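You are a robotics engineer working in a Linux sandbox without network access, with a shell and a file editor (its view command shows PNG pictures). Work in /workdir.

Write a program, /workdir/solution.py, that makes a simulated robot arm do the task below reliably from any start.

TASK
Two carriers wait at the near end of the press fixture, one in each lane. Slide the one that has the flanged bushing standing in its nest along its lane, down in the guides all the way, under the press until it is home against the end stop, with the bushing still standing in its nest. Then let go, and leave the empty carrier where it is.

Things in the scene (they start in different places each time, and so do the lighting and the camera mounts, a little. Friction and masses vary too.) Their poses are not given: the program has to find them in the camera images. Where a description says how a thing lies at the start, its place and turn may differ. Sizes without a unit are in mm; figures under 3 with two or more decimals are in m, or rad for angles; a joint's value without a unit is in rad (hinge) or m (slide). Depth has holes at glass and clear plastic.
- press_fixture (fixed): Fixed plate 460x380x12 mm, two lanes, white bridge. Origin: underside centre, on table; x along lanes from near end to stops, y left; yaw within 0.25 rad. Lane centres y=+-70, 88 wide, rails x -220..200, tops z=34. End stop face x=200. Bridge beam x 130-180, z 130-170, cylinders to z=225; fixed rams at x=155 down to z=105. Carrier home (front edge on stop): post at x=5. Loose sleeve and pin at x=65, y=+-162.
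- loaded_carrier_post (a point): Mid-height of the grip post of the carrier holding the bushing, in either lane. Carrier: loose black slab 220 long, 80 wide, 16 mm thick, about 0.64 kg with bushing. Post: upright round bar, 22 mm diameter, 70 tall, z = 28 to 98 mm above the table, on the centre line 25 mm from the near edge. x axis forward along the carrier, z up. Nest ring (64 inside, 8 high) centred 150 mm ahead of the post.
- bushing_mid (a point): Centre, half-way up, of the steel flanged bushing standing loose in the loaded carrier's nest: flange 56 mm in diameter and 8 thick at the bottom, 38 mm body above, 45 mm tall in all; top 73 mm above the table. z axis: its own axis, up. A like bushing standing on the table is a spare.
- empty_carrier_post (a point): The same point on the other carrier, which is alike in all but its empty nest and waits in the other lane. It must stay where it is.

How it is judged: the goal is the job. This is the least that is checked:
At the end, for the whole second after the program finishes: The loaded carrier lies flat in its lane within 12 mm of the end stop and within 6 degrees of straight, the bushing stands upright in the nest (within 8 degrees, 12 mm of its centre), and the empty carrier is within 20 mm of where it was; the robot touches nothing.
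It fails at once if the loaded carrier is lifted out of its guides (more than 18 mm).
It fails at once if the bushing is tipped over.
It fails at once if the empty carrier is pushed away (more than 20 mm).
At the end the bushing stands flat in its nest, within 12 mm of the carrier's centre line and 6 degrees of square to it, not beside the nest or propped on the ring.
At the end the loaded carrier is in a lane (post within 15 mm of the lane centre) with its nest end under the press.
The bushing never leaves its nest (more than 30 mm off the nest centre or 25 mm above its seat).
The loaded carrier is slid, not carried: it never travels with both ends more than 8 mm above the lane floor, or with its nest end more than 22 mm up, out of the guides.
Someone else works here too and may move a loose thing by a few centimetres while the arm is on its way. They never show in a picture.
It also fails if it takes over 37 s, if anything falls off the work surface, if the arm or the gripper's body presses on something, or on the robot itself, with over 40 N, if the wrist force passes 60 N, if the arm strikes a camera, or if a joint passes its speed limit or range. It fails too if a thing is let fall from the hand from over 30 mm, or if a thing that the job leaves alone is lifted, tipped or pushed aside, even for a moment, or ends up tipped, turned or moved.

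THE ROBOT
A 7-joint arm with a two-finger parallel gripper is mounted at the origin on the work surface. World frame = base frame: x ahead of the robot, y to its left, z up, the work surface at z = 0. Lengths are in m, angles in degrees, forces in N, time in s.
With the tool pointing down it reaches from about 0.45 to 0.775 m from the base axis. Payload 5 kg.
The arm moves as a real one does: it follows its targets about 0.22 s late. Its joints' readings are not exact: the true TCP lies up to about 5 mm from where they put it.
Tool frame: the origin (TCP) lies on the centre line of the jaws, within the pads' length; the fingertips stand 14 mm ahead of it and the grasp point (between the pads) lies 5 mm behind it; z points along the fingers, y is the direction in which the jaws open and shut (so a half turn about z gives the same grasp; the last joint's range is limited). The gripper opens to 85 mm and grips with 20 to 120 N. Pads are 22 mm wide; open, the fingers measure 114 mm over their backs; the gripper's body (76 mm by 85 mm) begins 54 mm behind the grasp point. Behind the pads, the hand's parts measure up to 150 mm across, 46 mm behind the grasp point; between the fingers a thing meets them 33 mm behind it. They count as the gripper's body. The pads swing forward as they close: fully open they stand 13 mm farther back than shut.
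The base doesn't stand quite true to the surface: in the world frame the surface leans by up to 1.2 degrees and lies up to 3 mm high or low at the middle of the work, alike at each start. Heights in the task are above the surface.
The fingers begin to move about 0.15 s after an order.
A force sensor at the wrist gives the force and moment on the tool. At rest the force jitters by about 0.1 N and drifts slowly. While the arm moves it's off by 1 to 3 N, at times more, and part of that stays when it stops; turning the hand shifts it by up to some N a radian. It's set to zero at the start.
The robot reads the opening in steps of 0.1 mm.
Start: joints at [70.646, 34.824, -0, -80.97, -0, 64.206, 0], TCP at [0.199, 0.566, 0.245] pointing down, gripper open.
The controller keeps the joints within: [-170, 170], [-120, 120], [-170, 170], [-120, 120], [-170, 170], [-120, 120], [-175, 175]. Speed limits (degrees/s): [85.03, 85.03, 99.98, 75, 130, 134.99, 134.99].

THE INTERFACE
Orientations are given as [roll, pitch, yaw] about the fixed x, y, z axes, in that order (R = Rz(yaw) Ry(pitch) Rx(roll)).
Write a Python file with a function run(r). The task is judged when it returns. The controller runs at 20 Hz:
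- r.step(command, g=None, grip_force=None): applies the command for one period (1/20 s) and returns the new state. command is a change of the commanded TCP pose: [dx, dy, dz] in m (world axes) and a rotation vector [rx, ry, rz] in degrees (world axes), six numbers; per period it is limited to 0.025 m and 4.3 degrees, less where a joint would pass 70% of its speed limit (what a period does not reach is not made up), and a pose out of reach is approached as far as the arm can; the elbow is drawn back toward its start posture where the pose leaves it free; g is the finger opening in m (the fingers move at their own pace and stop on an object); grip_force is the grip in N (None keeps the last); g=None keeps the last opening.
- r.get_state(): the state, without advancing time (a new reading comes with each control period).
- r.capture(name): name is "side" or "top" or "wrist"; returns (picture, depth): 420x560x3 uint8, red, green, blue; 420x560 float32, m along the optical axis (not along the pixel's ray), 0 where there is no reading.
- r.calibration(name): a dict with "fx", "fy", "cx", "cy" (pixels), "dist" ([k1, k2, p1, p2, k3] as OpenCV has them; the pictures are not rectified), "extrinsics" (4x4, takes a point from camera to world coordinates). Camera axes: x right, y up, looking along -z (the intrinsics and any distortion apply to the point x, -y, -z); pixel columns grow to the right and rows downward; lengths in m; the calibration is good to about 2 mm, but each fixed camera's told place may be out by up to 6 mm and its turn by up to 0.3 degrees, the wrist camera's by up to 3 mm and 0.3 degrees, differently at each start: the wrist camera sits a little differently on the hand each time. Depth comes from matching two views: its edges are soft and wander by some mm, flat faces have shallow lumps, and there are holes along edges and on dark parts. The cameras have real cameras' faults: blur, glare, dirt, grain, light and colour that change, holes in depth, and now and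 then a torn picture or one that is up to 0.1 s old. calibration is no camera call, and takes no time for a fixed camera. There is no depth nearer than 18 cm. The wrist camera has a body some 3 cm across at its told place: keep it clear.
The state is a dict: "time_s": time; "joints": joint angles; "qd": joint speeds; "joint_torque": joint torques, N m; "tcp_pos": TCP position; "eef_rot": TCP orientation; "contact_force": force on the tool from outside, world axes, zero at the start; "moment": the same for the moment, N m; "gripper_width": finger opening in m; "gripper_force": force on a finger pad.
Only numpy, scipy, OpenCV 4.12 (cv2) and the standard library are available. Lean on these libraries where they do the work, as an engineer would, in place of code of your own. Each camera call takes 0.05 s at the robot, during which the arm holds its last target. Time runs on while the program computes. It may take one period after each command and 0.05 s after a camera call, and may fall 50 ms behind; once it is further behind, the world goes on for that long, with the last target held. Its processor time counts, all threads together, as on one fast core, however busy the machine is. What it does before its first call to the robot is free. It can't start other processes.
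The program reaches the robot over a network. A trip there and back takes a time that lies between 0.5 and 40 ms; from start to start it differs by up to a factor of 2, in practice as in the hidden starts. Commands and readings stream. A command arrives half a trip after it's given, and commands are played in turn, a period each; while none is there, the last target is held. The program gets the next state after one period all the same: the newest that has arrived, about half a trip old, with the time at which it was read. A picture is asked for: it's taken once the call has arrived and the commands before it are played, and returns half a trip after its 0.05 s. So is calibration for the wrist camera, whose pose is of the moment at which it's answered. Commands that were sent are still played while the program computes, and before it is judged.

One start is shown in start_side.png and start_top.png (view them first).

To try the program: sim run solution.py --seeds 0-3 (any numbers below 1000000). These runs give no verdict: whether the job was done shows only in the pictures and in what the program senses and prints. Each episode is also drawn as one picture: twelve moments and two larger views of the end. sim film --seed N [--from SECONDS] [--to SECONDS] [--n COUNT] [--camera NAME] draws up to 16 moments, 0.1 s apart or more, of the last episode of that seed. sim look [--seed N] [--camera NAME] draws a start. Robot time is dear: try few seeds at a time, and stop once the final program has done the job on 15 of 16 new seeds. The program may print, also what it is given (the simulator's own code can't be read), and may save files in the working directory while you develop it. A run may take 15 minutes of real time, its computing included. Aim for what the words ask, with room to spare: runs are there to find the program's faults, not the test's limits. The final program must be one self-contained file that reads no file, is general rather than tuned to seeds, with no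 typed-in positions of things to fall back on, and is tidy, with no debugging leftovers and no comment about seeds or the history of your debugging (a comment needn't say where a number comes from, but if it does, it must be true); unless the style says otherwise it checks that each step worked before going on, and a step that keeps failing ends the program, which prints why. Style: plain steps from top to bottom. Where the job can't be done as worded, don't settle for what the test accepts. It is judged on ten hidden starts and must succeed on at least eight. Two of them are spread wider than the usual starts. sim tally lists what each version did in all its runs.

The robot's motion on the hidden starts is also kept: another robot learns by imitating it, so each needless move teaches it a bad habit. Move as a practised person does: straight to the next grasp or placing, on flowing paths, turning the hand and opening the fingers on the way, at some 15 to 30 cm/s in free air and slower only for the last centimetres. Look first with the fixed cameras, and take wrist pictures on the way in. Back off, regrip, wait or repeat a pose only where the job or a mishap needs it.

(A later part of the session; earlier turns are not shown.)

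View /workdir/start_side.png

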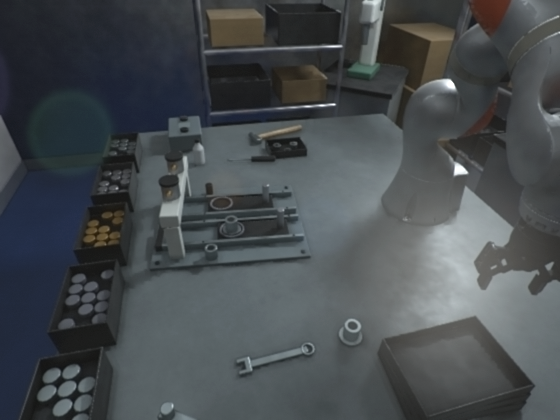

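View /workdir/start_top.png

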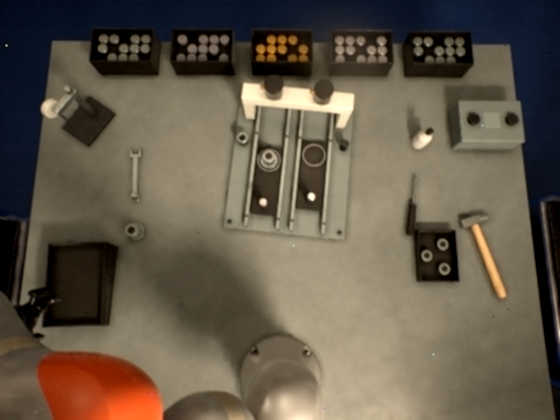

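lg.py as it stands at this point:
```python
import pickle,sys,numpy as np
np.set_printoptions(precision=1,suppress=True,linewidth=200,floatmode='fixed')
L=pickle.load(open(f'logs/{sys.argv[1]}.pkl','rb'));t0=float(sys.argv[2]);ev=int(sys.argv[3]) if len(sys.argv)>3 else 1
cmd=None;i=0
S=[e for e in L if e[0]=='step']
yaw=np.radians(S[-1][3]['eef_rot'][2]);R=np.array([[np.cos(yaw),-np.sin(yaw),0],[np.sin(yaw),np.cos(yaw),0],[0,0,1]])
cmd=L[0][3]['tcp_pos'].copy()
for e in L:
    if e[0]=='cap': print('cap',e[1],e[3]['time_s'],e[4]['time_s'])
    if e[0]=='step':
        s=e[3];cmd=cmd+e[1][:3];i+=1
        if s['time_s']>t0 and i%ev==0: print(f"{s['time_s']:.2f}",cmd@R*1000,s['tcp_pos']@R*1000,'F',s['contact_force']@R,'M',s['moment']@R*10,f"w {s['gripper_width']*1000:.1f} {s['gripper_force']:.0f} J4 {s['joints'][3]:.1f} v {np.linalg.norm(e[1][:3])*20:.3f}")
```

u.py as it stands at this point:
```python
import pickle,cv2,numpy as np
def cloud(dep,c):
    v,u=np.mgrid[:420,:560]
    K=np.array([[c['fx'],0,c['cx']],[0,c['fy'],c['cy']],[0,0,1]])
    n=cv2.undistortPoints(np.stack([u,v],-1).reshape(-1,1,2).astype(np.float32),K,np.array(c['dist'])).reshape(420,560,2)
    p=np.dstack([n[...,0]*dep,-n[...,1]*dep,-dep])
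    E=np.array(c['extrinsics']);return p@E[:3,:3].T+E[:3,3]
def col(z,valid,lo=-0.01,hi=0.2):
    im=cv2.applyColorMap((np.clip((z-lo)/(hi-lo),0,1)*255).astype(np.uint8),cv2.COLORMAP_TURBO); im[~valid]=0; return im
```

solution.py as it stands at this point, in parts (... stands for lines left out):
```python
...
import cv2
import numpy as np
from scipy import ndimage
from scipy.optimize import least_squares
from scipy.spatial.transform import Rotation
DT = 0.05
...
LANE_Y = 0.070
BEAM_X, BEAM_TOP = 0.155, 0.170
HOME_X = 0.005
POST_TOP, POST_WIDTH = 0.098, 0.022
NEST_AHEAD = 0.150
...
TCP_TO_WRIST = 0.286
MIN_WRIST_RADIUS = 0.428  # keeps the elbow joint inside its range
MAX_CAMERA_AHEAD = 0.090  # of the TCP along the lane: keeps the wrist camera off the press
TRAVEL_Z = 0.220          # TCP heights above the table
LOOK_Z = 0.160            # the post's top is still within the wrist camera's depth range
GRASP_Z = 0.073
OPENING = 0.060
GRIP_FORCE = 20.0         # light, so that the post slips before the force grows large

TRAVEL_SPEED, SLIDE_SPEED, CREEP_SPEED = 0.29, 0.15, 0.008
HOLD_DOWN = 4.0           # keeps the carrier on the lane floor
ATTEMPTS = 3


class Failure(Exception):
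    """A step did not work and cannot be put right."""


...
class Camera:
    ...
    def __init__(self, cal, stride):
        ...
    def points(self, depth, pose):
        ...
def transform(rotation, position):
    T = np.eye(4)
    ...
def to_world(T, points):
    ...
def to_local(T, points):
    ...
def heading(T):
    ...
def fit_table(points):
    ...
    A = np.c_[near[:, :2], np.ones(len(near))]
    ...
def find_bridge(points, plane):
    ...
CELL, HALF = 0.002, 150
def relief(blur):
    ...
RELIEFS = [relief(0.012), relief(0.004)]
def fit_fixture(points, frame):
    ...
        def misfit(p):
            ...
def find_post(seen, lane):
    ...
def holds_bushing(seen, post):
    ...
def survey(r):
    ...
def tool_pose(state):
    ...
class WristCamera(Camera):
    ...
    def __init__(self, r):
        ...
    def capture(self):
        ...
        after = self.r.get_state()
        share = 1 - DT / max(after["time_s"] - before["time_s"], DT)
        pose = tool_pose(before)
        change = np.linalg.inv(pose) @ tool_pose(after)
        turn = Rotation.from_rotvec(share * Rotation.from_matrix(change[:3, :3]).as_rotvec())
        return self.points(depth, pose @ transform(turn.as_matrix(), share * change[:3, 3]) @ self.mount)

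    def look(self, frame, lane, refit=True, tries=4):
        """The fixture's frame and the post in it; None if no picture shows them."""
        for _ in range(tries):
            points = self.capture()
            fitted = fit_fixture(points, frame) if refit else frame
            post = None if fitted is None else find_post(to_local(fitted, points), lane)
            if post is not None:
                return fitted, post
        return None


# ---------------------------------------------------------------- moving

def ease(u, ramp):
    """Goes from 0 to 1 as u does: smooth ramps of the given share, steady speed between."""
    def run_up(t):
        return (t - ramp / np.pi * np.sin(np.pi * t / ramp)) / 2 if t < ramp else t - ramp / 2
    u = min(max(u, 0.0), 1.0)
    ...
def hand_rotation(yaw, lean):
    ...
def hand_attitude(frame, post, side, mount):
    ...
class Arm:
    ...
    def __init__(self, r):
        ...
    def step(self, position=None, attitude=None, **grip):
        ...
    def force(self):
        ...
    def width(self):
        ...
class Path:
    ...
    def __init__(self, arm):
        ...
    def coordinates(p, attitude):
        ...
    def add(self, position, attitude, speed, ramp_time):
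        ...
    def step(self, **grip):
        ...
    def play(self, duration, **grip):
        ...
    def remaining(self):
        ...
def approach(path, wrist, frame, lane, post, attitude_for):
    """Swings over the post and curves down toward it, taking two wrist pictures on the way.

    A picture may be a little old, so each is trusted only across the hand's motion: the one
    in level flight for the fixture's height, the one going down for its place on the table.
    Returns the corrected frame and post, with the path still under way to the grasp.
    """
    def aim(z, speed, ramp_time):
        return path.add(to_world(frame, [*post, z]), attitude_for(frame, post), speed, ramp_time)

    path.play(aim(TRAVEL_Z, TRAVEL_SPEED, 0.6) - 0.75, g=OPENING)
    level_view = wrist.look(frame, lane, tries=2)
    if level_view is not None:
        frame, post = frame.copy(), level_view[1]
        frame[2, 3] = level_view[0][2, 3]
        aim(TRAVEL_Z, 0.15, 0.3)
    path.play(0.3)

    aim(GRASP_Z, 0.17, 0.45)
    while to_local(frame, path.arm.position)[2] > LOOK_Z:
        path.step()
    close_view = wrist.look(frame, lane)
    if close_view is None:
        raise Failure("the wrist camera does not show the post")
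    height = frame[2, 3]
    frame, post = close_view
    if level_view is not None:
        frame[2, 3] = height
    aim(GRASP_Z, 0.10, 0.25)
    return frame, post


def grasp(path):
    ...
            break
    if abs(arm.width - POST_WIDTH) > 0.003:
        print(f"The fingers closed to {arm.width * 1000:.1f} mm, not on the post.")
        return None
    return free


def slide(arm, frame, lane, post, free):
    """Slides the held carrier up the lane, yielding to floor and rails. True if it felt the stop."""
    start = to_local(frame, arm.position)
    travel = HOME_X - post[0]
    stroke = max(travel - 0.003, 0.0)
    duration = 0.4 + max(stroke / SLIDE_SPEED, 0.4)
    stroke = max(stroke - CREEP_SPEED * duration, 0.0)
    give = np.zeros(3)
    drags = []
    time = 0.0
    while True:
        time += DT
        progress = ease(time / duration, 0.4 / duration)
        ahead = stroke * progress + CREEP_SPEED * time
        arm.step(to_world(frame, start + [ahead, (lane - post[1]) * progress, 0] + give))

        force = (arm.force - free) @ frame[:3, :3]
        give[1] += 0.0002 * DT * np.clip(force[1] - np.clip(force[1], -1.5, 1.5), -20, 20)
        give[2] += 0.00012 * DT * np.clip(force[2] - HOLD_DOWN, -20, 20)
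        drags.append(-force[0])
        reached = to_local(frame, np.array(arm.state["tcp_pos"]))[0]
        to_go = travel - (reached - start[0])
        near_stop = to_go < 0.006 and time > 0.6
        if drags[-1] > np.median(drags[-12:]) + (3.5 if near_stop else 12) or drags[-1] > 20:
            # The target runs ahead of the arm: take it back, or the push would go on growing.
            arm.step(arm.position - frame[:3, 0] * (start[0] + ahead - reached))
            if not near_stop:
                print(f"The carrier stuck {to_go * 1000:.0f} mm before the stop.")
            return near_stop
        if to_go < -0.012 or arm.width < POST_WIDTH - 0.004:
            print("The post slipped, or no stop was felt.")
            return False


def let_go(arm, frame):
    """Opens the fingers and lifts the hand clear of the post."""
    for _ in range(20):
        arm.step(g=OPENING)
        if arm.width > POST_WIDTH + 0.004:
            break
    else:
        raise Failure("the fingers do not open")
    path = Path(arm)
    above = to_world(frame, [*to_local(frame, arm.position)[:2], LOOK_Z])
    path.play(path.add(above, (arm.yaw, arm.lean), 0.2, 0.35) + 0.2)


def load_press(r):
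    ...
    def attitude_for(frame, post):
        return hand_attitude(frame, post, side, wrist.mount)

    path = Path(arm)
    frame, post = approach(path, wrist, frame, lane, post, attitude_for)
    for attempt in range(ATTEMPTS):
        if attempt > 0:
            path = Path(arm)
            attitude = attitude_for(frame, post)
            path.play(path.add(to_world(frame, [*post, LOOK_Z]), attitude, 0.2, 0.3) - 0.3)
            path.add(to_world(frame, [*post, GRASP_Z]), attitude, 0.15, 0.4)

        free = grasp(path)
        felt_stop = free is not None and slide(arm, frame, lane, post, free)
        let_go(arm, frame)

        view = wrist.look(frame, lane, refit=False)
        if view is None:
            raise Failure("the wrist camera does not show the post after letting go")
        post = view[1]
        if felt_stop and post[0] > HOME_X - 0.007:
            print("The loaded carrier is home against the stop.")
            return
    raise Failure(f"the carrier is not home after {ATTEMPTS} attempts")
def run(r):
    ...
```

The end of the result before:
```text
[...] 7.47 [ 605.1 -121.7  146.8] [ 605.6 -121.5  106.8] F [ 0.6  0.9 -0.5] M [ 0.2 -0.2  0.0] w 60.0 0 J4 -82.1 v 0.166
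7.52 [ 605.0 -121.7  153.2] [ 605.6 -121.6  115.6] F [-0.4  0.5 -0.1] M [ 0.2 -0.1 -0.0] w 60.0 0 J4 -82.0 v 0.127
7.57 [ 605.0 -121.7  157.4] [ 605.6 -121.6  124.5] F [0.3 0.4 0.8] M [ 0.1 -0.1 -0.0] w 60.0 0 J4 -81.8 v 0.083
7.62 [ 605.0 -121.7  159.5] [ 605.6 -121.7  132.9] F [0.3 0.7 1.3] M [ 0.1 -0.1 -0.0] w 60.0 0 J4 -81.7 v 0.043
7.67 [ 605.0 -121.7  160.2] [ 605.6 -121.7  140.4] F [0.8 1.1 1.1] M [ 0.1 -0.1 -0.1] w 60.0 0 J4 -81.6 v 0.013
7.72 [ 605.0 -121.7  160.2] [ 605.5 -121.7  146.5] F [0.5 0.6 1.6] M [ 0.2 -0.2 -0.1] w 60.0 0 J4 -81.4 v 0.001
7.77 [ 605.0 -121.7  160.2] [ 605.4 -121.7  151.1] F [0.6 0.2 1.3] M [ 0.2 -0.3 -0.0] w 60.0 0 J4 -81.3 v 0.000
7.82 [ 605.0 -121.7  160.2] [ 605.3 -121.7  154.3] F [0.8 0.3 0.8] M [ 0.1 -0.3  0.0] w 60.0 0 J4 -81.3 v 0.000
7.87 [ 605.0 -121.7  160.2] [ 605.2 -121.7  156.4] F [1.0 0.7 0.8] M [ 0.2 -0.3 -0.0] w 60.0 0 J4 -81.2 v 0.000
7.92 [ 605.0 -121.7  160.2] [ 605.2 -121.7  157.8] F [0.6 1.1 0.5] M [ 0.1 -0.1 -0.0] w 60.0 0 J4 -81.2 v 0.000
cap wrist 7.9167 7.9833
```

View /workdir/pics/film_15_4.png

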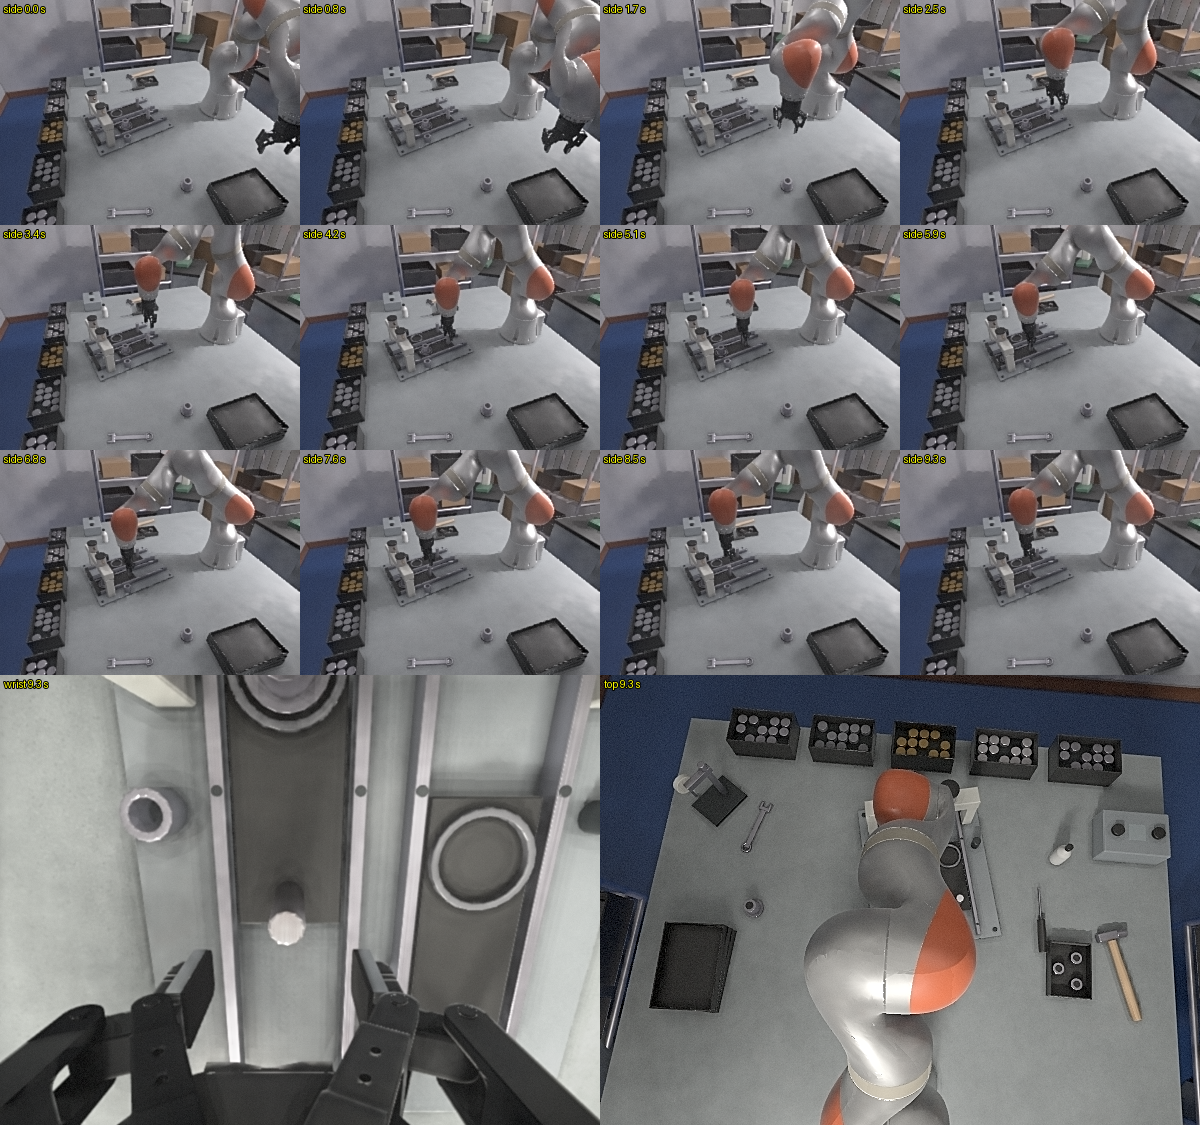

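```bash
cd /workdir; cat solution.py wrap.txt > t1.py; echo "MIN_WRIST_RADIUS=0.515
_s2=survey
def survey(r):
    f,l,p=_s2(r); return f,l,p+[0.035,0]" >> t1.py
cat solution.py wrap.txt > t2.py; cat >> t2.py <<'E'
_l2=WristCamera.look
def _l3(s,f,l,refit=True,**k):
    o=_l2(s,f,l,refit,**k)
    return (o[0],o[1]+[OFF,0]) if refit and o else o
WristCamera.look=_l3
OFF=0.03
E
sed 's/OFF=0.03/OFF=-0.011/' t2.py > t3.py
sim run t1.py --seeds 6-6;sim run t2.py --seeds 8-8; sim run t3.py --seeds 9-9
```

```text
seed 6: ran (8.87 s, 0.05 s of it while the program computed)
  peaks (forces smoothed over 0.04 s; joint_speed as a share of its limit): {'wrist_N': 13.73, 'joint_speed': 0.39}
  printed:
    top [ 0.5528  0.1017 -0.0024] 5.54 [-0.1484  0.069 ]
    look 1.73 [0.4006 0.315  0.2268] [ 7.1 43.5] (array([0.5562, 0.103 , 0.0048]), 5.63, array([-0.1451,  0.0736]))
    look 2.7 [0.4003 0.1618 0.1851] [17.9 41.1] (array([ 0.5552,  0.1002, -0.0006]), 5.45, array([-0.1432,  0.0718]))
    look 7.57 [0.555  0.1703 0.1637] [17.5 40.4] (array([0.5552, 0.1002, 0.0048]), 5.45, array([0.0088, 0.069 ]))
    The loaded carrier is home against the stop.
    log 7
seed 6 drawn, picture: /workdir/pics/film_16_6.png
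1 run
seed 8: ran (13.57 s, 0.05 s of it while the program computed)
  peaks (forces smoothed over 0.04 s; joint_speed as a share of its limit): {'wrist_N': 19.56, 'joint_speed': 0.31}
  printed:
    top [ 0.5207 -0.1244  0.0034] 11.32 [-0.1336 -0.0683]
    look 3.31 [ 0.4714 -0.0978  0.2257] [ 0.  21.4] None
    look 4.28 [ 0.4028 -0.2178  0.1833] [-0.  11.4] (array([ 0.5195, -0.1243,  0.0017]), 10.8, array([-0.1283, -0.0702]))
    The fingers closed to 4.2 mm, not on the post.
    look 6.99 [ 0.4348 -0.2127  0.159 ] [-0.  10.8] (array([ 0.5195, -0.1243,  0.0017]), 10.8, array([-0.1275, -0.0701]))
    look 12.26 [ 0.5385 -0.1928  0.1601] [-0.  10.8] (array([ 0.5195, -0.1243,  0.0017]), 10.8, array([ 0.007 , -0.0694]))
    The loaded carrier is home against the stop.
    log 8
seed 8 drawn, picture: /workdir/pics/film_17_8.png
1 run
seed 9: ran (15.72 s, 0.05 s of it while the program computed)
  peaks (forces smoothed over 0.04 s; joint_speed as a share of its limit): {'wrist_N': 36.61, 'joint_speed': 0.42}
  printed:
    top [ 0.6855 -0.0855 -0.0015] 7.49 [-0.134   0.0733]
    look 2.6 [0.5388 0.1355 0.2239] [-0.  22.4] (array([ 0.6805, -0.0921,  0.005 ]), 7.81, array([-0.1262,  0.0737]))
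    look 3.57 [ 0.5386 -0.0298  0.1855] [-0.   7.6] (array([ 0.6791, -0.0897,  0.005 ]), 8.04, array([-0.1248,  0.0703]))
    The carrier stuck 9 mm before the stop.
    look 7.48 [ 0.6634 -0.0219  0.164 ] [-0.  8.] (array([ 0.6791, -0.0897,  0.005 ]), 8.04, array([0.006 , 0.0688]))
    The carrier stuck -1 mm before the stop.
    look 10.95 [ 0.6742 -0.021   0.1641] [-0.  8.] (array([ 0.6791, -0.0897,  0.005 ]), 8.04, array([0.0063, 0.0674]))
    The carrier stuck -2 mm before the stop.
    look 14.42 [ 0.6746 -0.0217  0.1641] [-0.  8.] (array([ 0.6791, -0.0897,  0.005 ]), 8.04, array([0.0063, 0.0669]))
    Stopped: the carrier is not home after 3 attempts.
    log 9
seed 9 drawn, picture: /workdir/pics/film_18_9.png
1 run
```

View /workdir/pics/film_16_6.png

```bash
cd /workdir; python lg.py 9 4.6 | cut -c1-130 | awk '$1<6.6 || ($1>9 && $1<10.1)'; cat > v.py <<'E'
from u import *
L=pickle.load(open(f'logs/8.pkl','rb'))
C=[e for e in L if e[0]=='cap' and e[1]=='wrist'][:3]
cv2.imwrite('a.png',np.hstack([np.vstack([e[2][0][:,:,::-1],col(e[2][1],e[2][1]>0,.17,.4)]) for e in C]))
E
python v.py
```

View /workdir/a.png

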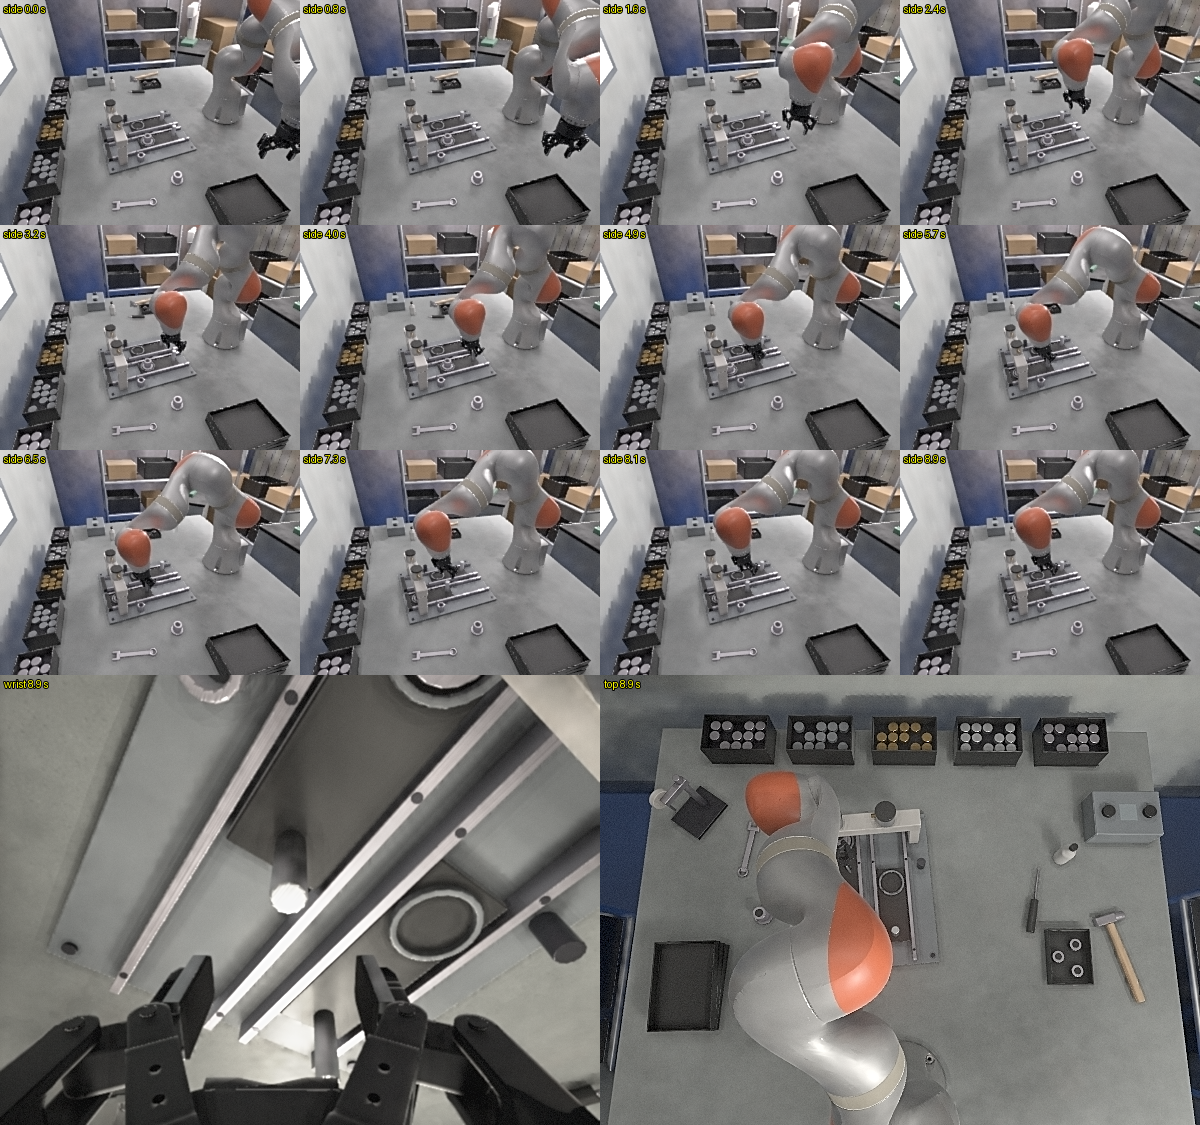

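```text
4.62 [ 523.3 -113.7   76.9] [ 523.3 -113.7   77.4] F [-0.4 -0.4 -0.2] M [-0.1 -0.1  0.2] w 34.2 0 J4 -98.5 v 0.000
4.67 [ 523.3 -113.7   76.9] [ 523.3 -113.7   77.2] F [-0.6 -0.5 -0.2] M [-0.1 -0.0  0.1] w 26.7 0 J4 -98.5 v 0.000
4.72 [ 523.3 -113.7   76.9] [ 523.3 -113.7   77.1] F [-2.6 -0.6  8.4] M [2.1 3.7 0.2] w 21.4 22 J4 -98.5 v 0.000
4.77 [ 523.8 -113.7   76.9] [ 523.3 -113.7   77.1] F [-2.9 -0.2  8.5] M [2.6 3.7 0.2] w 21.4 22 J4 -98.5 v 0.010
4.82 [ 524.8 -113.7   76.9] [ 523.3 -113.7   77.1] F [-3.4 -0.0 10.1] M [2.7 5.0 0.2] w 21.4 22 J4 -98.5 v 0.020
4.87 [ 526.7 -113.7   77.0] [ 523.4 -113.7   77.1] F [-4.5 -0.2 11.6] M [2.2 6.9 0.2] w 21.4 22 J4 -98.5 v 0.039
4.92 [ 529.9 -113.7   77.1] [ 523.7 -113.8   77.1] F [-4.7 -0.2 11.6] M [1.9 7.2 0.3] w 21.4 23 J4 -98.4 v 0.064
4.97 [ 534.5 -113.8   77.2] [ 524.4 -113.8   77.1] F [-5.1 -0.7 11.2] M [1.7 7.3 0.3] w 21.4 22 J4 -98.3 v 0.091
5.02 [ 540.2 -113.8   77.3] [ 525.7 -113.8   77.2] F [-5.3 -0.6 10.2] M [1.6 7.2 0.3] w 21.4 22 J4 -98.0 v 0.115
5.07 [ 547.0 -113.8   77.4] [ 527.8 -113.8   77.2] F [-5.1 -0.3  9.1] M [1.5 6.9 0.2] w 21.4 22 J4 -97.7 v 0.134
5.12 [ 554.2 -113.8   77.5] [ 530.9 -113.8   77.3] F [-5.1 -0.1  8.3] M [1.5 6.6 0.2] w 21.4 22 J4 -97.1 v 0.145
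5.17 [ 561.5 -113.8   77.6] [ 535.1 -113.8   77.3] F [-4.8 -0.5  7.4] M [1.5 6.1 0.1] w 21.4 22 J4 -96.3 v 0.147
5.22 [ 568.9 -113.8   77.7] [ 540.1 -113.8   77.4] F [-3.9 -0.5  5.9] M [1.5 5.7 0.2] w 21.4 22 J4 -95.4 v 0.147
5.27 [ 576.2 -113.9   77.8] [ 546.0 -113.8   77.4] F [-3.9 -1.0  5.1] M [1.7 5.1 0.3] w 21.4 22 J4 -94.3 v 0.147
5.32 [ 583.5 -113.9   77.9] [ 552.3 -113.9   77.5] F [-2.5 -1.0  1.9] M [1.6 4.0 0.2] w 21.4 22 J4 -93.1 v 0.147
5.37 [ 590.8 -113.9   78.0] [ 559.0 -113.9   77.6] F [-2.2 -0.5  2.3] M [1.6 3.7 0.2] w 21.4 22 J4 -91.8 v 0.147
5.42 [ 598.2 -113.9   78.0] [ 565.9 -113.9   77.7] F [-2.0 -0.3  2.3] M [1.7 3.6 0.3] w 21.4 22 J4 -90.5 v 0.147
5.47 [ 605.5 -113.9   78.1] [ 573.0 -113.9   77.7] F [-2.5 -0.8  2.0] M [1.7 3.5 0.3] w 21.4 22 J4 -89.1 v 0.147
5.52 [ 612.8 -114.0   78.2] [ 580.2 -114.0   77.8] F [-3.1 -0.1  3.3] M [1.7 3.6 0.2] w 21.4 22 J4 -87.7 v 0.147
5.57 [ 620.1 -114.0   78.2] [ 587.4 -114.0   77.9] F [-2.6 -0.5  3.3] M [1.8 3.8 0.2] w 21.4 22 J4 -86.3 v 0.147
5.62 [ 627.5 -114.0   78.3] [ 594.7 -114.0   78.0] F [-2.6 -0.6  3.2] M [1.8 3.9 0.3] w 21.4 22 J4 -84.8 v 0.147
5.67 [ 634.8 -114.0   78.4] [ 602.0 -114.0   78.1] F [-2.9 -0.8  3.5] M [1.7 3.9 0.2] w 21.4 22 J4 -83.3 v 0.146
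5.72 [ 641.7 -114.0   78.5] [ 609.4 -114.1   78.2] F [-2.4 -1.7  3.7] M [1.9 4.1 0.2] w 21.4 22 J4 -81.8 v 0.139
5.77 [ 647.9 -114.0   78.5] [ 616.7 -114.1   78.3] F [-2.7 -0.4  4.6] M [1.9 4.1 0.2] w 21.4 22 J4 -80.2 v 0.123
5.82 [ 652.9 -114.1   78.6] [ 623.9 -114.1   78.4] F [-2.5 -0.5  4.1] M [1.8 4.0 0.2] w 21.4 22 J4 -78.7 v 0.100
5.87 [ 656.6 -114.1   78.6] [ 631.0 -114.1   78.5] F [-2.1 -0.2  4.5] M [1.9 3.8 0.2] w 21.4 22 J4 -77.1 v 0.074
5.92 [ 659.0 -114.1   78.7] [ 637.5 -114.1   78.5] F [-2.5 -0.1  4.9] M [1.8 3.7 0.2] w 21.4 22 J4 -75.7 v 0.048
5.97 [ 660.3 -114.1   78.7] [ 643.3 -114.2   78.6] F [-2.2  0.2  5.1] M [1.8 3.5 0.2] w 21.4 22 J4 -74.4 v 0.026
6.02 [ 660.9 -114.1   78.7] [ 648.2 -114.1   78.7] F [-1.7 -0.1  7.5] M [1.7 4.3 0.1] w 21.4 22 J4 -73.3 v 0.012
6.07 [ 661.3 -114.1   78.7] [ 652.1 -114.1   78.8] F [-2.2 -0.8  7.2] M [1.8 4.4 0.2] w 21.4 22 J4 -72.3 v 0.008
6.12 [ 661.7 -114.1   78.8] [ 654.7 -114.0   78.8] F [-33.2   1.9  27.0] M [ 5.9 64.6  0.2] w 21.4 24 J4 -71.7 v 0.008
6.17 [ 654.7 -114.1   78.7] [ 655.4 -114.0   78.6] F [-30.4   2.2  14.7] M [ 7.3 58.9  0.6] w 21.4 23 J4 -71.2 v 0.141
6.22 [ 654.7 -114.1   78.7] [ 656.4 -113.8   78.3] F [-28.2   3.4  11.8] M [ 9.9 62.1  0.9] w 21.4 23 J4 -70.9 v 0.000
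6.27 [ 654.7 -114.1   78.7] [ 656.3 -113.8   78.3] F [-25.3   3.4  12.7] M [ 9.4 49.6  0.8] w 21.4 23 J4 -70.9 v 0.000
6.32 [ 654.7 -114.1   78.7] [ 656.1 -113.8   78.3] F [-12.9   2.6   2.6] M [ 7.9 25.3  0.8] w 21.4 22 J4 -71.1 v 0.000
6.37 [ 654.7 -114.1   78.7] [ 656.1 -113.9   78.4] F [-0.0 -0.6 -0.2] M [-0.2 -0.4  0.2] w 24.9 0 J4 -71.3 v 0.000
6.42 [ 654.7 -114.1   78.7] [ 656.0 -114.1   78.7] F [-0.6 -0.6 -0.2] M [-0.1 -0.2  0.1] w 32.2 0 J4 -71.4 v 0.000
6.47 [ 654.7 -114.1   78.9] [ 655.6 -114.1   78.7] F [-0.6 -0.5 -0.4] M [-0.1 -0.1  0.1] w 39.7 0 J4 -71.5 v 0.003
6.52 [ 654.7 -114.1   80.0] [ 655.3 -114.1   78.7] F [-0.2 -0.3 -0.4] M [-0.1 -0.1  0.1] w 47.1 0 J4 -71.6 v 0.022
6.57 [ 654.7 -114.1   82.8] [ 655.1 -114.1   78.7] F [-0.5 -0.2 -0.5] M [-0.1 -0.1  0.1] w 54.6 0 J4 -71.7 v 0.057
9.03 [ 665.1 -115.3   78.4] [ 665.0 -115.3   79.4] F [-0.5 -0.3 -0.9] M [-0.1 -0.1  0.1] w 41.9 0 J4 -69.2 v 0.000
9.08 [ 665.1 -115.3   78.4] [ 665.0 -115.3   79.0] F [-0.6 -0.3 -0.5] M [-0.0 -0.1  0.1] w 34.2 0 J4 -69.2 v 0.000
9.13 [ 665.1 -115.3   78.4] [ 665.1 -115.3   78.8] F [-0.7 -0.6 -0.3] M [-0.1 -0.1  0.1] w 26.7 0 J4 -69.2 v 0.000
9.18 [ 665.1 -115.3   78.4] [ 665.0 -115.2   78.7] F [-2.6 -1.0  5.3] M [1.8 3.9 0.1] w 21.4 22 J4 -69.2 v 0.000
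9.23 [ 665.5 -115.3   78.4] [ 665.1 -115.2   78.7] F [-2.7 -0.3  6.3] M [2.6 4.5 0.0] w 21.4 22 J4 -69.2 v 0.008
9.28 [ 665.9 -115.2   78.5] [ 665.1 -115.2   78.7] F [-3.5 -0.0  7.4] M [ 2.8  5.8 -0.0] w 21.4 22 J4 -69.2 v 0.008
9.33 [ 666.3 -115.2   78.5] [ 665.1 -115.3   78.7] F [-5.1  0.1  8.6] M [ 2.7  8.7 -0.0] w 21.4 22 J4 -69.2 v 0.008
9.38 [ 666.7 -115.1   78.5] [ 665.2 -115.2   78.7] F [-7.7  0.1 10.8] M [ 2.9 14.2  0.0] w 21.4 22 J4 -69.2 v 0.008
9.43 [ 667.1 -115.1   78.6] [ 665.2 -115.2   78.7] F [-11.0   0.0  12.7] M [ 3.0 20.4 -0.0] w 21.4 22 J4 -69.1 v 0.008
9.48 [ 667.5 -114.9   78.6] [ 665.3 -115.2   78.7] F [-14.4  -0.1  15.0] M [ 2.8 27.7 -0.0] w 21.4 22 J4 -69.0 v 0.008
9.53 [ 667.9 -114.8   78.7] [ 665.4 -115.2   78.7] F [-18.4  -0.2  17.1] M [ 2.7 35.4 -0.1] w 21.4 23 J4 -69.0 v 0.009
9.58 [ 668.3 -114.7   78.8] [ 665.5 -115.2   78.7] F [-22.6  -0.4  19.0] M [ 2.4 43.2 -0.1] w 21.4 23 J4 -68.9 v 0.009
9.63 [ 665.5 -114.7   78.8] [ 665.6 -115.1   78.7] F [-26.4  -0.1  20.8] M [ 2.6 51.2 -0.2] w 21.4 23 J4 -68.8 v 0.056
9.68 [ 665.5 -114.7   78.8] [ 665.6 -115.0   78.7] F [-28.5   0.1  21.7] M [ 2.9 55.1 -0.3] w 21.4 23 J4 -68.8 v 0.000
9.73 [ 665.5 -114.7   78.8] [ 665.6 -114.9   78.7] F [-22.6  -0.1  17.4] M [ 2.7 43.1 -0.5] w 21.4 23 J4 -68.8 v 0.000
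9.78 [ 665.5 -114.7   78.8] [ 665.5 -114.9   78.7] F [-17.2  -0.4  12.8] M [ 2.3 31.8 -0.5] w 21.4 22 J4 -68.9 v 0.000
9.83 [ 665.5 -114.7   78.8] [ 665.8 -114.8   78.7] F [ 0.1 -0.6  0.2] M [ 0.0 -0.6  0.1] w 24.9 0 J4 -69.0 v 0.000
9.88 [ 665.5 -114.7   78.8] [ 666.0 -114.7   78.8] F [-0.5 -0.5  0.1] M [ 0.0 -0.1  0.1] w 32.2 0 J4 -69.0 v 0.000
9.93 [ 665.5 -114.7   78.9] [ 665.8 -114.7   78.8] F [-0.5 -0.5  0.0] M [ 0.0 -0.0  0.1] w 39.7 0 J4 -69.1 v 0.003
9.98 [ 665.5 -114.7   80.1] [ 665.7 -114.7   78.8] F [-0.6 -0.2 -0.2] M [-0.0 -0.1  0.1] w 47.1 0 J4 -69.1 v 0.022
10.03 [ 665.4 -114.7   82.9] [ 665.6 -114.7   78.8] F [-0.3 -0.5 -0.4] M [-0.1 -0.1  0.1] w 54.6 0 J4 -69.1 v 0.057
10.08 [ 665.4 -114.7   87.9] [ 665.5 -114.7   79.1] F [-0.8 -0.5 -0.7] M [-0.1 -0.2  0.2] w 59.7 0 J4 -69.1 v 0.100
```

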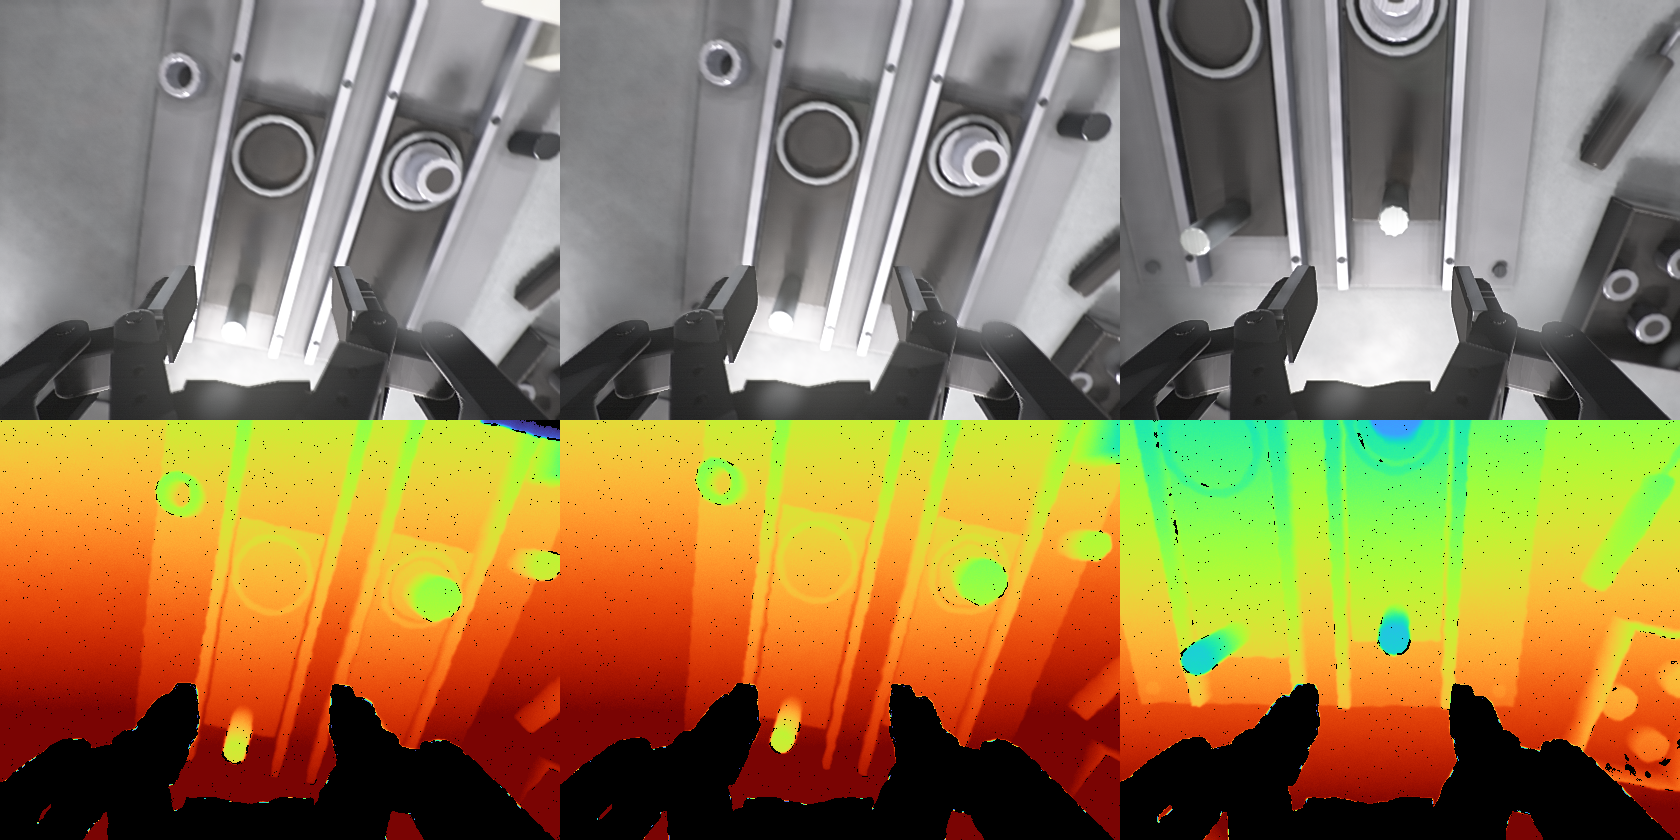

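```bash
cd /workdir; python - <<'E'
s=open('solution.py').read()
def rep(a,b):
    global s
    assert s.count(a)==1,a
    s=s.replace(a,b)
rep(s[s.index('    def look(self'):s.index('# ---------------------------------------------------------------- moving')],
'''    def look(self, frame, lane, refit=True):
        """The fixture's frame and the post in it, from one picture; None for what it doesn't show."""
        points = self.capture()
        if refit:
            frame = fit_fixture(points, frame)
        return frame, None if frame is None else find_post(to_local(frame, points), lane)

    def look_for_post(self, frame, lane, refit=True):
        for _ in range(5):
            fitted, post = self.look(frame, lane, refit)
            if post is not None:
                return fitted, post
        raise Failure("the wrist camera does not show the post")


''')
rep('''    level_view = wrist.look(frame, lane, tries=2)
    if level_view is not None:
        frame, post = frame.copy(), level_view[1]
        frame[2, 3] = level_view[0][2, 3]
        aim(TRAVEL_Z, 0.15, 0.3)
''','''    level_frame, level_post = wrist.look(frame, lane)
    if level_frame is not None:
        frame = frame.copy()
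        frame[2, 3] = level_frame[2, 3]
    if level_post is not None:  # a finger may hide it from here
        post = level_post
    aim(TRAVEL_Z, 0.15, 0.3)
''')
rep('''    close_view = wrist.look(frame, lane)
    if close_view is None:
        raise Failure("the wrist camera does not show the post")
    height = frame[2, 3]
    frame, post = close_view
    if level_view is not None:
        frame[2, 3] = height
''','''    frame, post = wrist.look_for_post(frame, lane)
    if level_frame is not None:
        frame[2, 3] = level_frame[2, 3]
''')
rep(s[s.index('def slide('):s.index('def let_go')],'''def slide(arm, frame, lane, post, free):
    """Slides the held carrier up the lane, yielding to floor and rails. True once it is stopped."""
    start = to_local(frame, arm.position)
    travel = HOME_X - post[0]
    duration = 0.4 + max(travel / SLIDE_SPEED, 0.4)
    stroke = max(travel - 0.003 - CREEP_SPEED * duration, 0.0)  # only the creep is left at the stop
    give = np.zeros(3)
    targets, drags = [0.0] * 8, [USUAL_DRAG] * 12
    for time in np.arange(DT, duration + 4.0, DT):
        progress = ease(time / duration, 0.4 / duration)
        targets.append(stroke * progress + CREEP_SPEED * time)
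        arm.step(to_world(frame, start + [targets[-1], (lane - post[1]) * progress, 0] + give))

        force = (arm.force - free) @ frame[:3, :3]
        give[1] += 0.0002 * DT * np.clip(force[1] - np.clip(force[1], -1.5, 1.5), -20, 20)
        give[2] += 0.00012 * DT * np.clip(force[2] - HOLD_DOWN, -20, 20)

        drag = -force[0]
        moved = to_local(frame, np.array(arm.state["tcp_pos"]))[0] - start[0]
        rise = 3.5 if travel - moved < 0.006 else 12.0
        if drag > min(np.median(drags[-12:]) + rise, 20.0):
            # The target runs ahead of the arm: take it back, or the push would go on growing.
            lead = targets[-1] - max(moved, targets[-9])
            arm.step(arm.position - lead * frame[:3, 0])
            return True
        if moved > travel + 0.012 or arm.width < POST_WIDTH - 0.004:
            break
        drags.append(drag)
    print("The post slipped, or no stop was felt.")
    return False


''')
rep('''ATTEMPTS = 3''','''USUAL_DRAG = 5.0          # assumed until the slide has measured it
ATTEMPTS = 3''')
rep('''        felt_stop = free is not None and slide(arm, frame, lane, post, free)
        let_go(arm, frame)

        view = wrist.look(frame, lane, refit=False)
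        if view is None:
            raise Failure("the wrist camera does not show the post after letting go")
        post = view[1]
        if felt_stop and post[0] > HOME_X - 0.007:
            print("The loaded carrier is home against the stop.")
            return
''','''        stopped = free is not None and slide(arm, frame, lane, post, free)
        let_go(arm, frame)

        _, post = wrist.look_for_post(frame, lane, refit=False)
        if stopped and post[0] > HOME_X - 0.005:
            print("The loaded carrier is home against the stop.")
            return
        print(f"The carrier is seen {(HOME_X - post[0]) * 1000:.0f} mm from home.")
''')
open('solution.py','w').write(s)
w=open('wrap.txt').read().replace("None if o is None else","None if o[0] is None else")
open('wrap.txt','w').write(w)
E
cat solution.py wrap.txt > dev.py; (cat dev.py; tail -6 t3.py | sed 's/if refit and o /if refit and o[1] is not None /') > t4.py; sim run t4.py --seeds 9-9; sim run dev.py --seeds 10-15
```

```text
seed 9: ran (8.84 s, 0.05 s of it while the program computed)
  peaks (forces smoothed over 0.04 s; joint_speed as a share of its limit): {'wrist_N': 38.65, 'joint_speed': 0.41}
  printed:
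    top [ 0.6855 -0.0855 -0.0015] 7.49 [-0.134   0.0733]
    look 2.6 [0.5388 0.1355 0.2239] [-0.  22.4] (array([ 0.6805, -0.0921,  0.005 ]), 7.81, array([-0.1262,  0.0737]))
    look 3.57 [ 0.5386 -0.0298  0.1855] [-0.   7.6] (array([ 0.6791, -0.0897,  0.005 ]), 8.04, array([-0.1248,  0.0703]))
    look 7.53 [ 0.6638 -0.0219  0.164 ] [-0.  8.] (array([ 0.6791, -0.0897,  0.005 ]), 8.04, array([0.0063, 0.0686]))
    The loaded carrier is home against the stop.
    log 10
seed 9 drawn, picture: /workdir/pics/film_19_9.png
1 run
seed 10: ran (9.73 s, 0.06 s of it while the program computed)
  peaks (forces smoothed over 0.04 s; joint_speed as a share of its limit): {'wrist_N': 18.16, 'joint_speed': 0.42}
  printed:
    top [ 0.6758 -0.0717  0.002 ] -9.7 [-0.1447 -0.0717]
    look 2.9 [0.5454 0.0492 0.2257] [-0.   7.8] (array([ 0.6765, -0.0723,  0.0021]), -10.01, array([-0.1381, -0.0664]))
    look 3.86 [ 0.5278 -0.114   0.1835] [-0.  -9.5] (array([ 0.6763, -0.0712,  0.0037]), -10.15, array([-0.1369, -0.0703]))
    look 8.43 [ 0.6684 -0.1427  0.1601] [ -0.  -10.1] (array([ 0.6763, -0.0712,  0.0021]), -10.15, array([ 0.0062, -0.0683]))
    The loaded carrier is home against the stop.
    log 14
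seed 11: ran (9.12 s, 0.05 s of it while the program computed)
  peaks (forces smoothed over 0.04 s; joint_speed as a share of its limit): {'wrist_N': 18.21, 'joint_speed': 0.33}
  printed:
    top [0.588  0.1102 0.0034] -13.84 [-0.1525  0.0681]
    look 2.14 [0.4164 0.3286 0.2297] [-0.  10.8] (array([0.5903, 0.0834, 0.0017]), -16.69, array([-0.1499,  0.073 ]))
    look 3.1 [0.4588 0.2173 0.1846] [ -0.  -13.5] (array([0.5937, 0.1086, 0.0035]), -13.85, array([-0.1473,  0.0702]))
    look 7.82 [0.6157 0.1742 0.1609] [ -0.  -13.9] (array([0.5937, 0.1086, 0.0017]), -13.85, array([0.0066, 0.0691]))
    The loaded carrier is home against the stop.
    log 13
seed 12: ran (9.33 s, 0.06 s of it while the program computed)
  peaks (forces smoothed over 0.04 s; joint_speed as a share of its limit): {'wrist_N': 17.65, 'joint_speed': 0.4}
  printed:
    top [0.6752 0.0744 0.0005] -9.35 [-0.1235 -0.0698]
    look 2.39 [0.5217 0.1912 0.2254] [ 0.  11.4] (array([0.6766, 0.0692, 0.0059]), -9.35, array([-0.1187, -0.0668]))
    look 3.36 [0.5456 0.0275 0.1856] [-0.  -9.1] (array([0.6759, 0.0699, 0.0063]), -9.34, array([-0.1166, -0.0702]))
    look 8.03 [ 0.6704 -0.002   0.1638] [-0.  -9.3] (array([0.6759, 0.0699, 0.0059]), -9.34, array([ 0.0078, -0.0695]))
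    The loaded carrier is home against the stop.
    log 12
seed 13: ran (9.11 s, 0.07 s of it while the program computed)
  peaks (forces smoothed over 0.04 s; joint_speed as a share of its limit): {'wrist_N': 21.95, 'joint_speed': 0.42}
  printed:
    top [0.6777 0.0747 0.0044] 6.86 [-0.1335  0.0703]
    look 2.07 [0.4867 0.285  0.2296] [ 0.  25.8] (array([0.6761, 0.0641, 0.0058]), 6.68, array([-0.1324,  0.0734]))
    look 3.03 [0.5353 0.132  0.186 ] [-0.  7.] (array([0.6738, 0.0675, 0.0056]), 6.97, array([-0.1301,  0.0705]))
    look 7.8 [0.6706 0.1368 0.1649] [-0.  7.] (array([0.6738, 0.0675, 0.0058]), 6.97, array([0.0071, 0.068 ]))
    The loaded carrier is home against the stop.
    log 11
seed 14: ran (8.88 s, 0.05 s of it while the program computed)
  peaks (forces smoothed over 0.04 s; joint_speed as a share of its limit): {'wrist_N': 21.3, 'joint_speed': 0.42}
  printed:
    top [0.668  0.1063 0.0051] 10.37 [-0.1318  0.0689]
    look 1.94 [0.4696 0.3094 0.2308] [ 0.  29.6] (array([0.6743, 0.097 , 0.004 ]), 10.46, array([-0.1297,  0.073 ]))
    look 2.91 [0.5256 0.1553 0.1847] [-0.  10.6] (array([0.6724, 0.0972, 0.0044]), 10.27, array([-0.1275,  0.0706]))
    look 7.58 [0.6652 0.1663 0.1631] [-0.  10.3] (array([0.6724, 0.0972, 0.004 ]), 10.27, array([0.0066, 0.0692]))
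    The loaded carrier is home against the stop.
    log 15
seed 15: ran (9.09 s, 0.05 s of it while the program computed)
  peaks (forces smoothed over 0.04 s; joint_speed as a share of its limit): {'wrist_N': 18.71, 'joint_speed': 0.29}
  printed:
    top [ 0.5331  0.1137 -0.0013] -13.08 [-0.1345  0.0661]
    look 2.14 [0.3907 0.3169 0.2264] [-0.  10.8] (array([0.5329, 0.1115, 0.0049]), -13.13, array([-0.1326,  0.0726]))
    look 3.12 [0.4194 0.2139 0.1854] [ -0.  -12.9] (array([0.5338, 0.1119, 0.0049]), -13.24, array([-0.1302,  0.07  ]))
    look 7.78 [0.5554 0.1769 0.1643] [ -0.  -13.2] (array([0.5338, 0.1119, 0.0049]), -13.24, array([0.0065, 0.0725]))
    The loaded carrier is home against the stop.
    log 16
seed 10 drawn, picture: /workdir/pics/film_25_10.png
seed 11 drawn, picture: /workdir/pics/film_25_11.png
seed 12 drawn, picture: /workdir/pics/film_25_12.png
seed 13 drawn, picture: /workdir/pics/film_25_13.png
seed 14 drawn, picture: /workdir/pics/film_25_14.png
seed 15 drawn, picture: /workdir/pics/film_25_15.png
6 run
```

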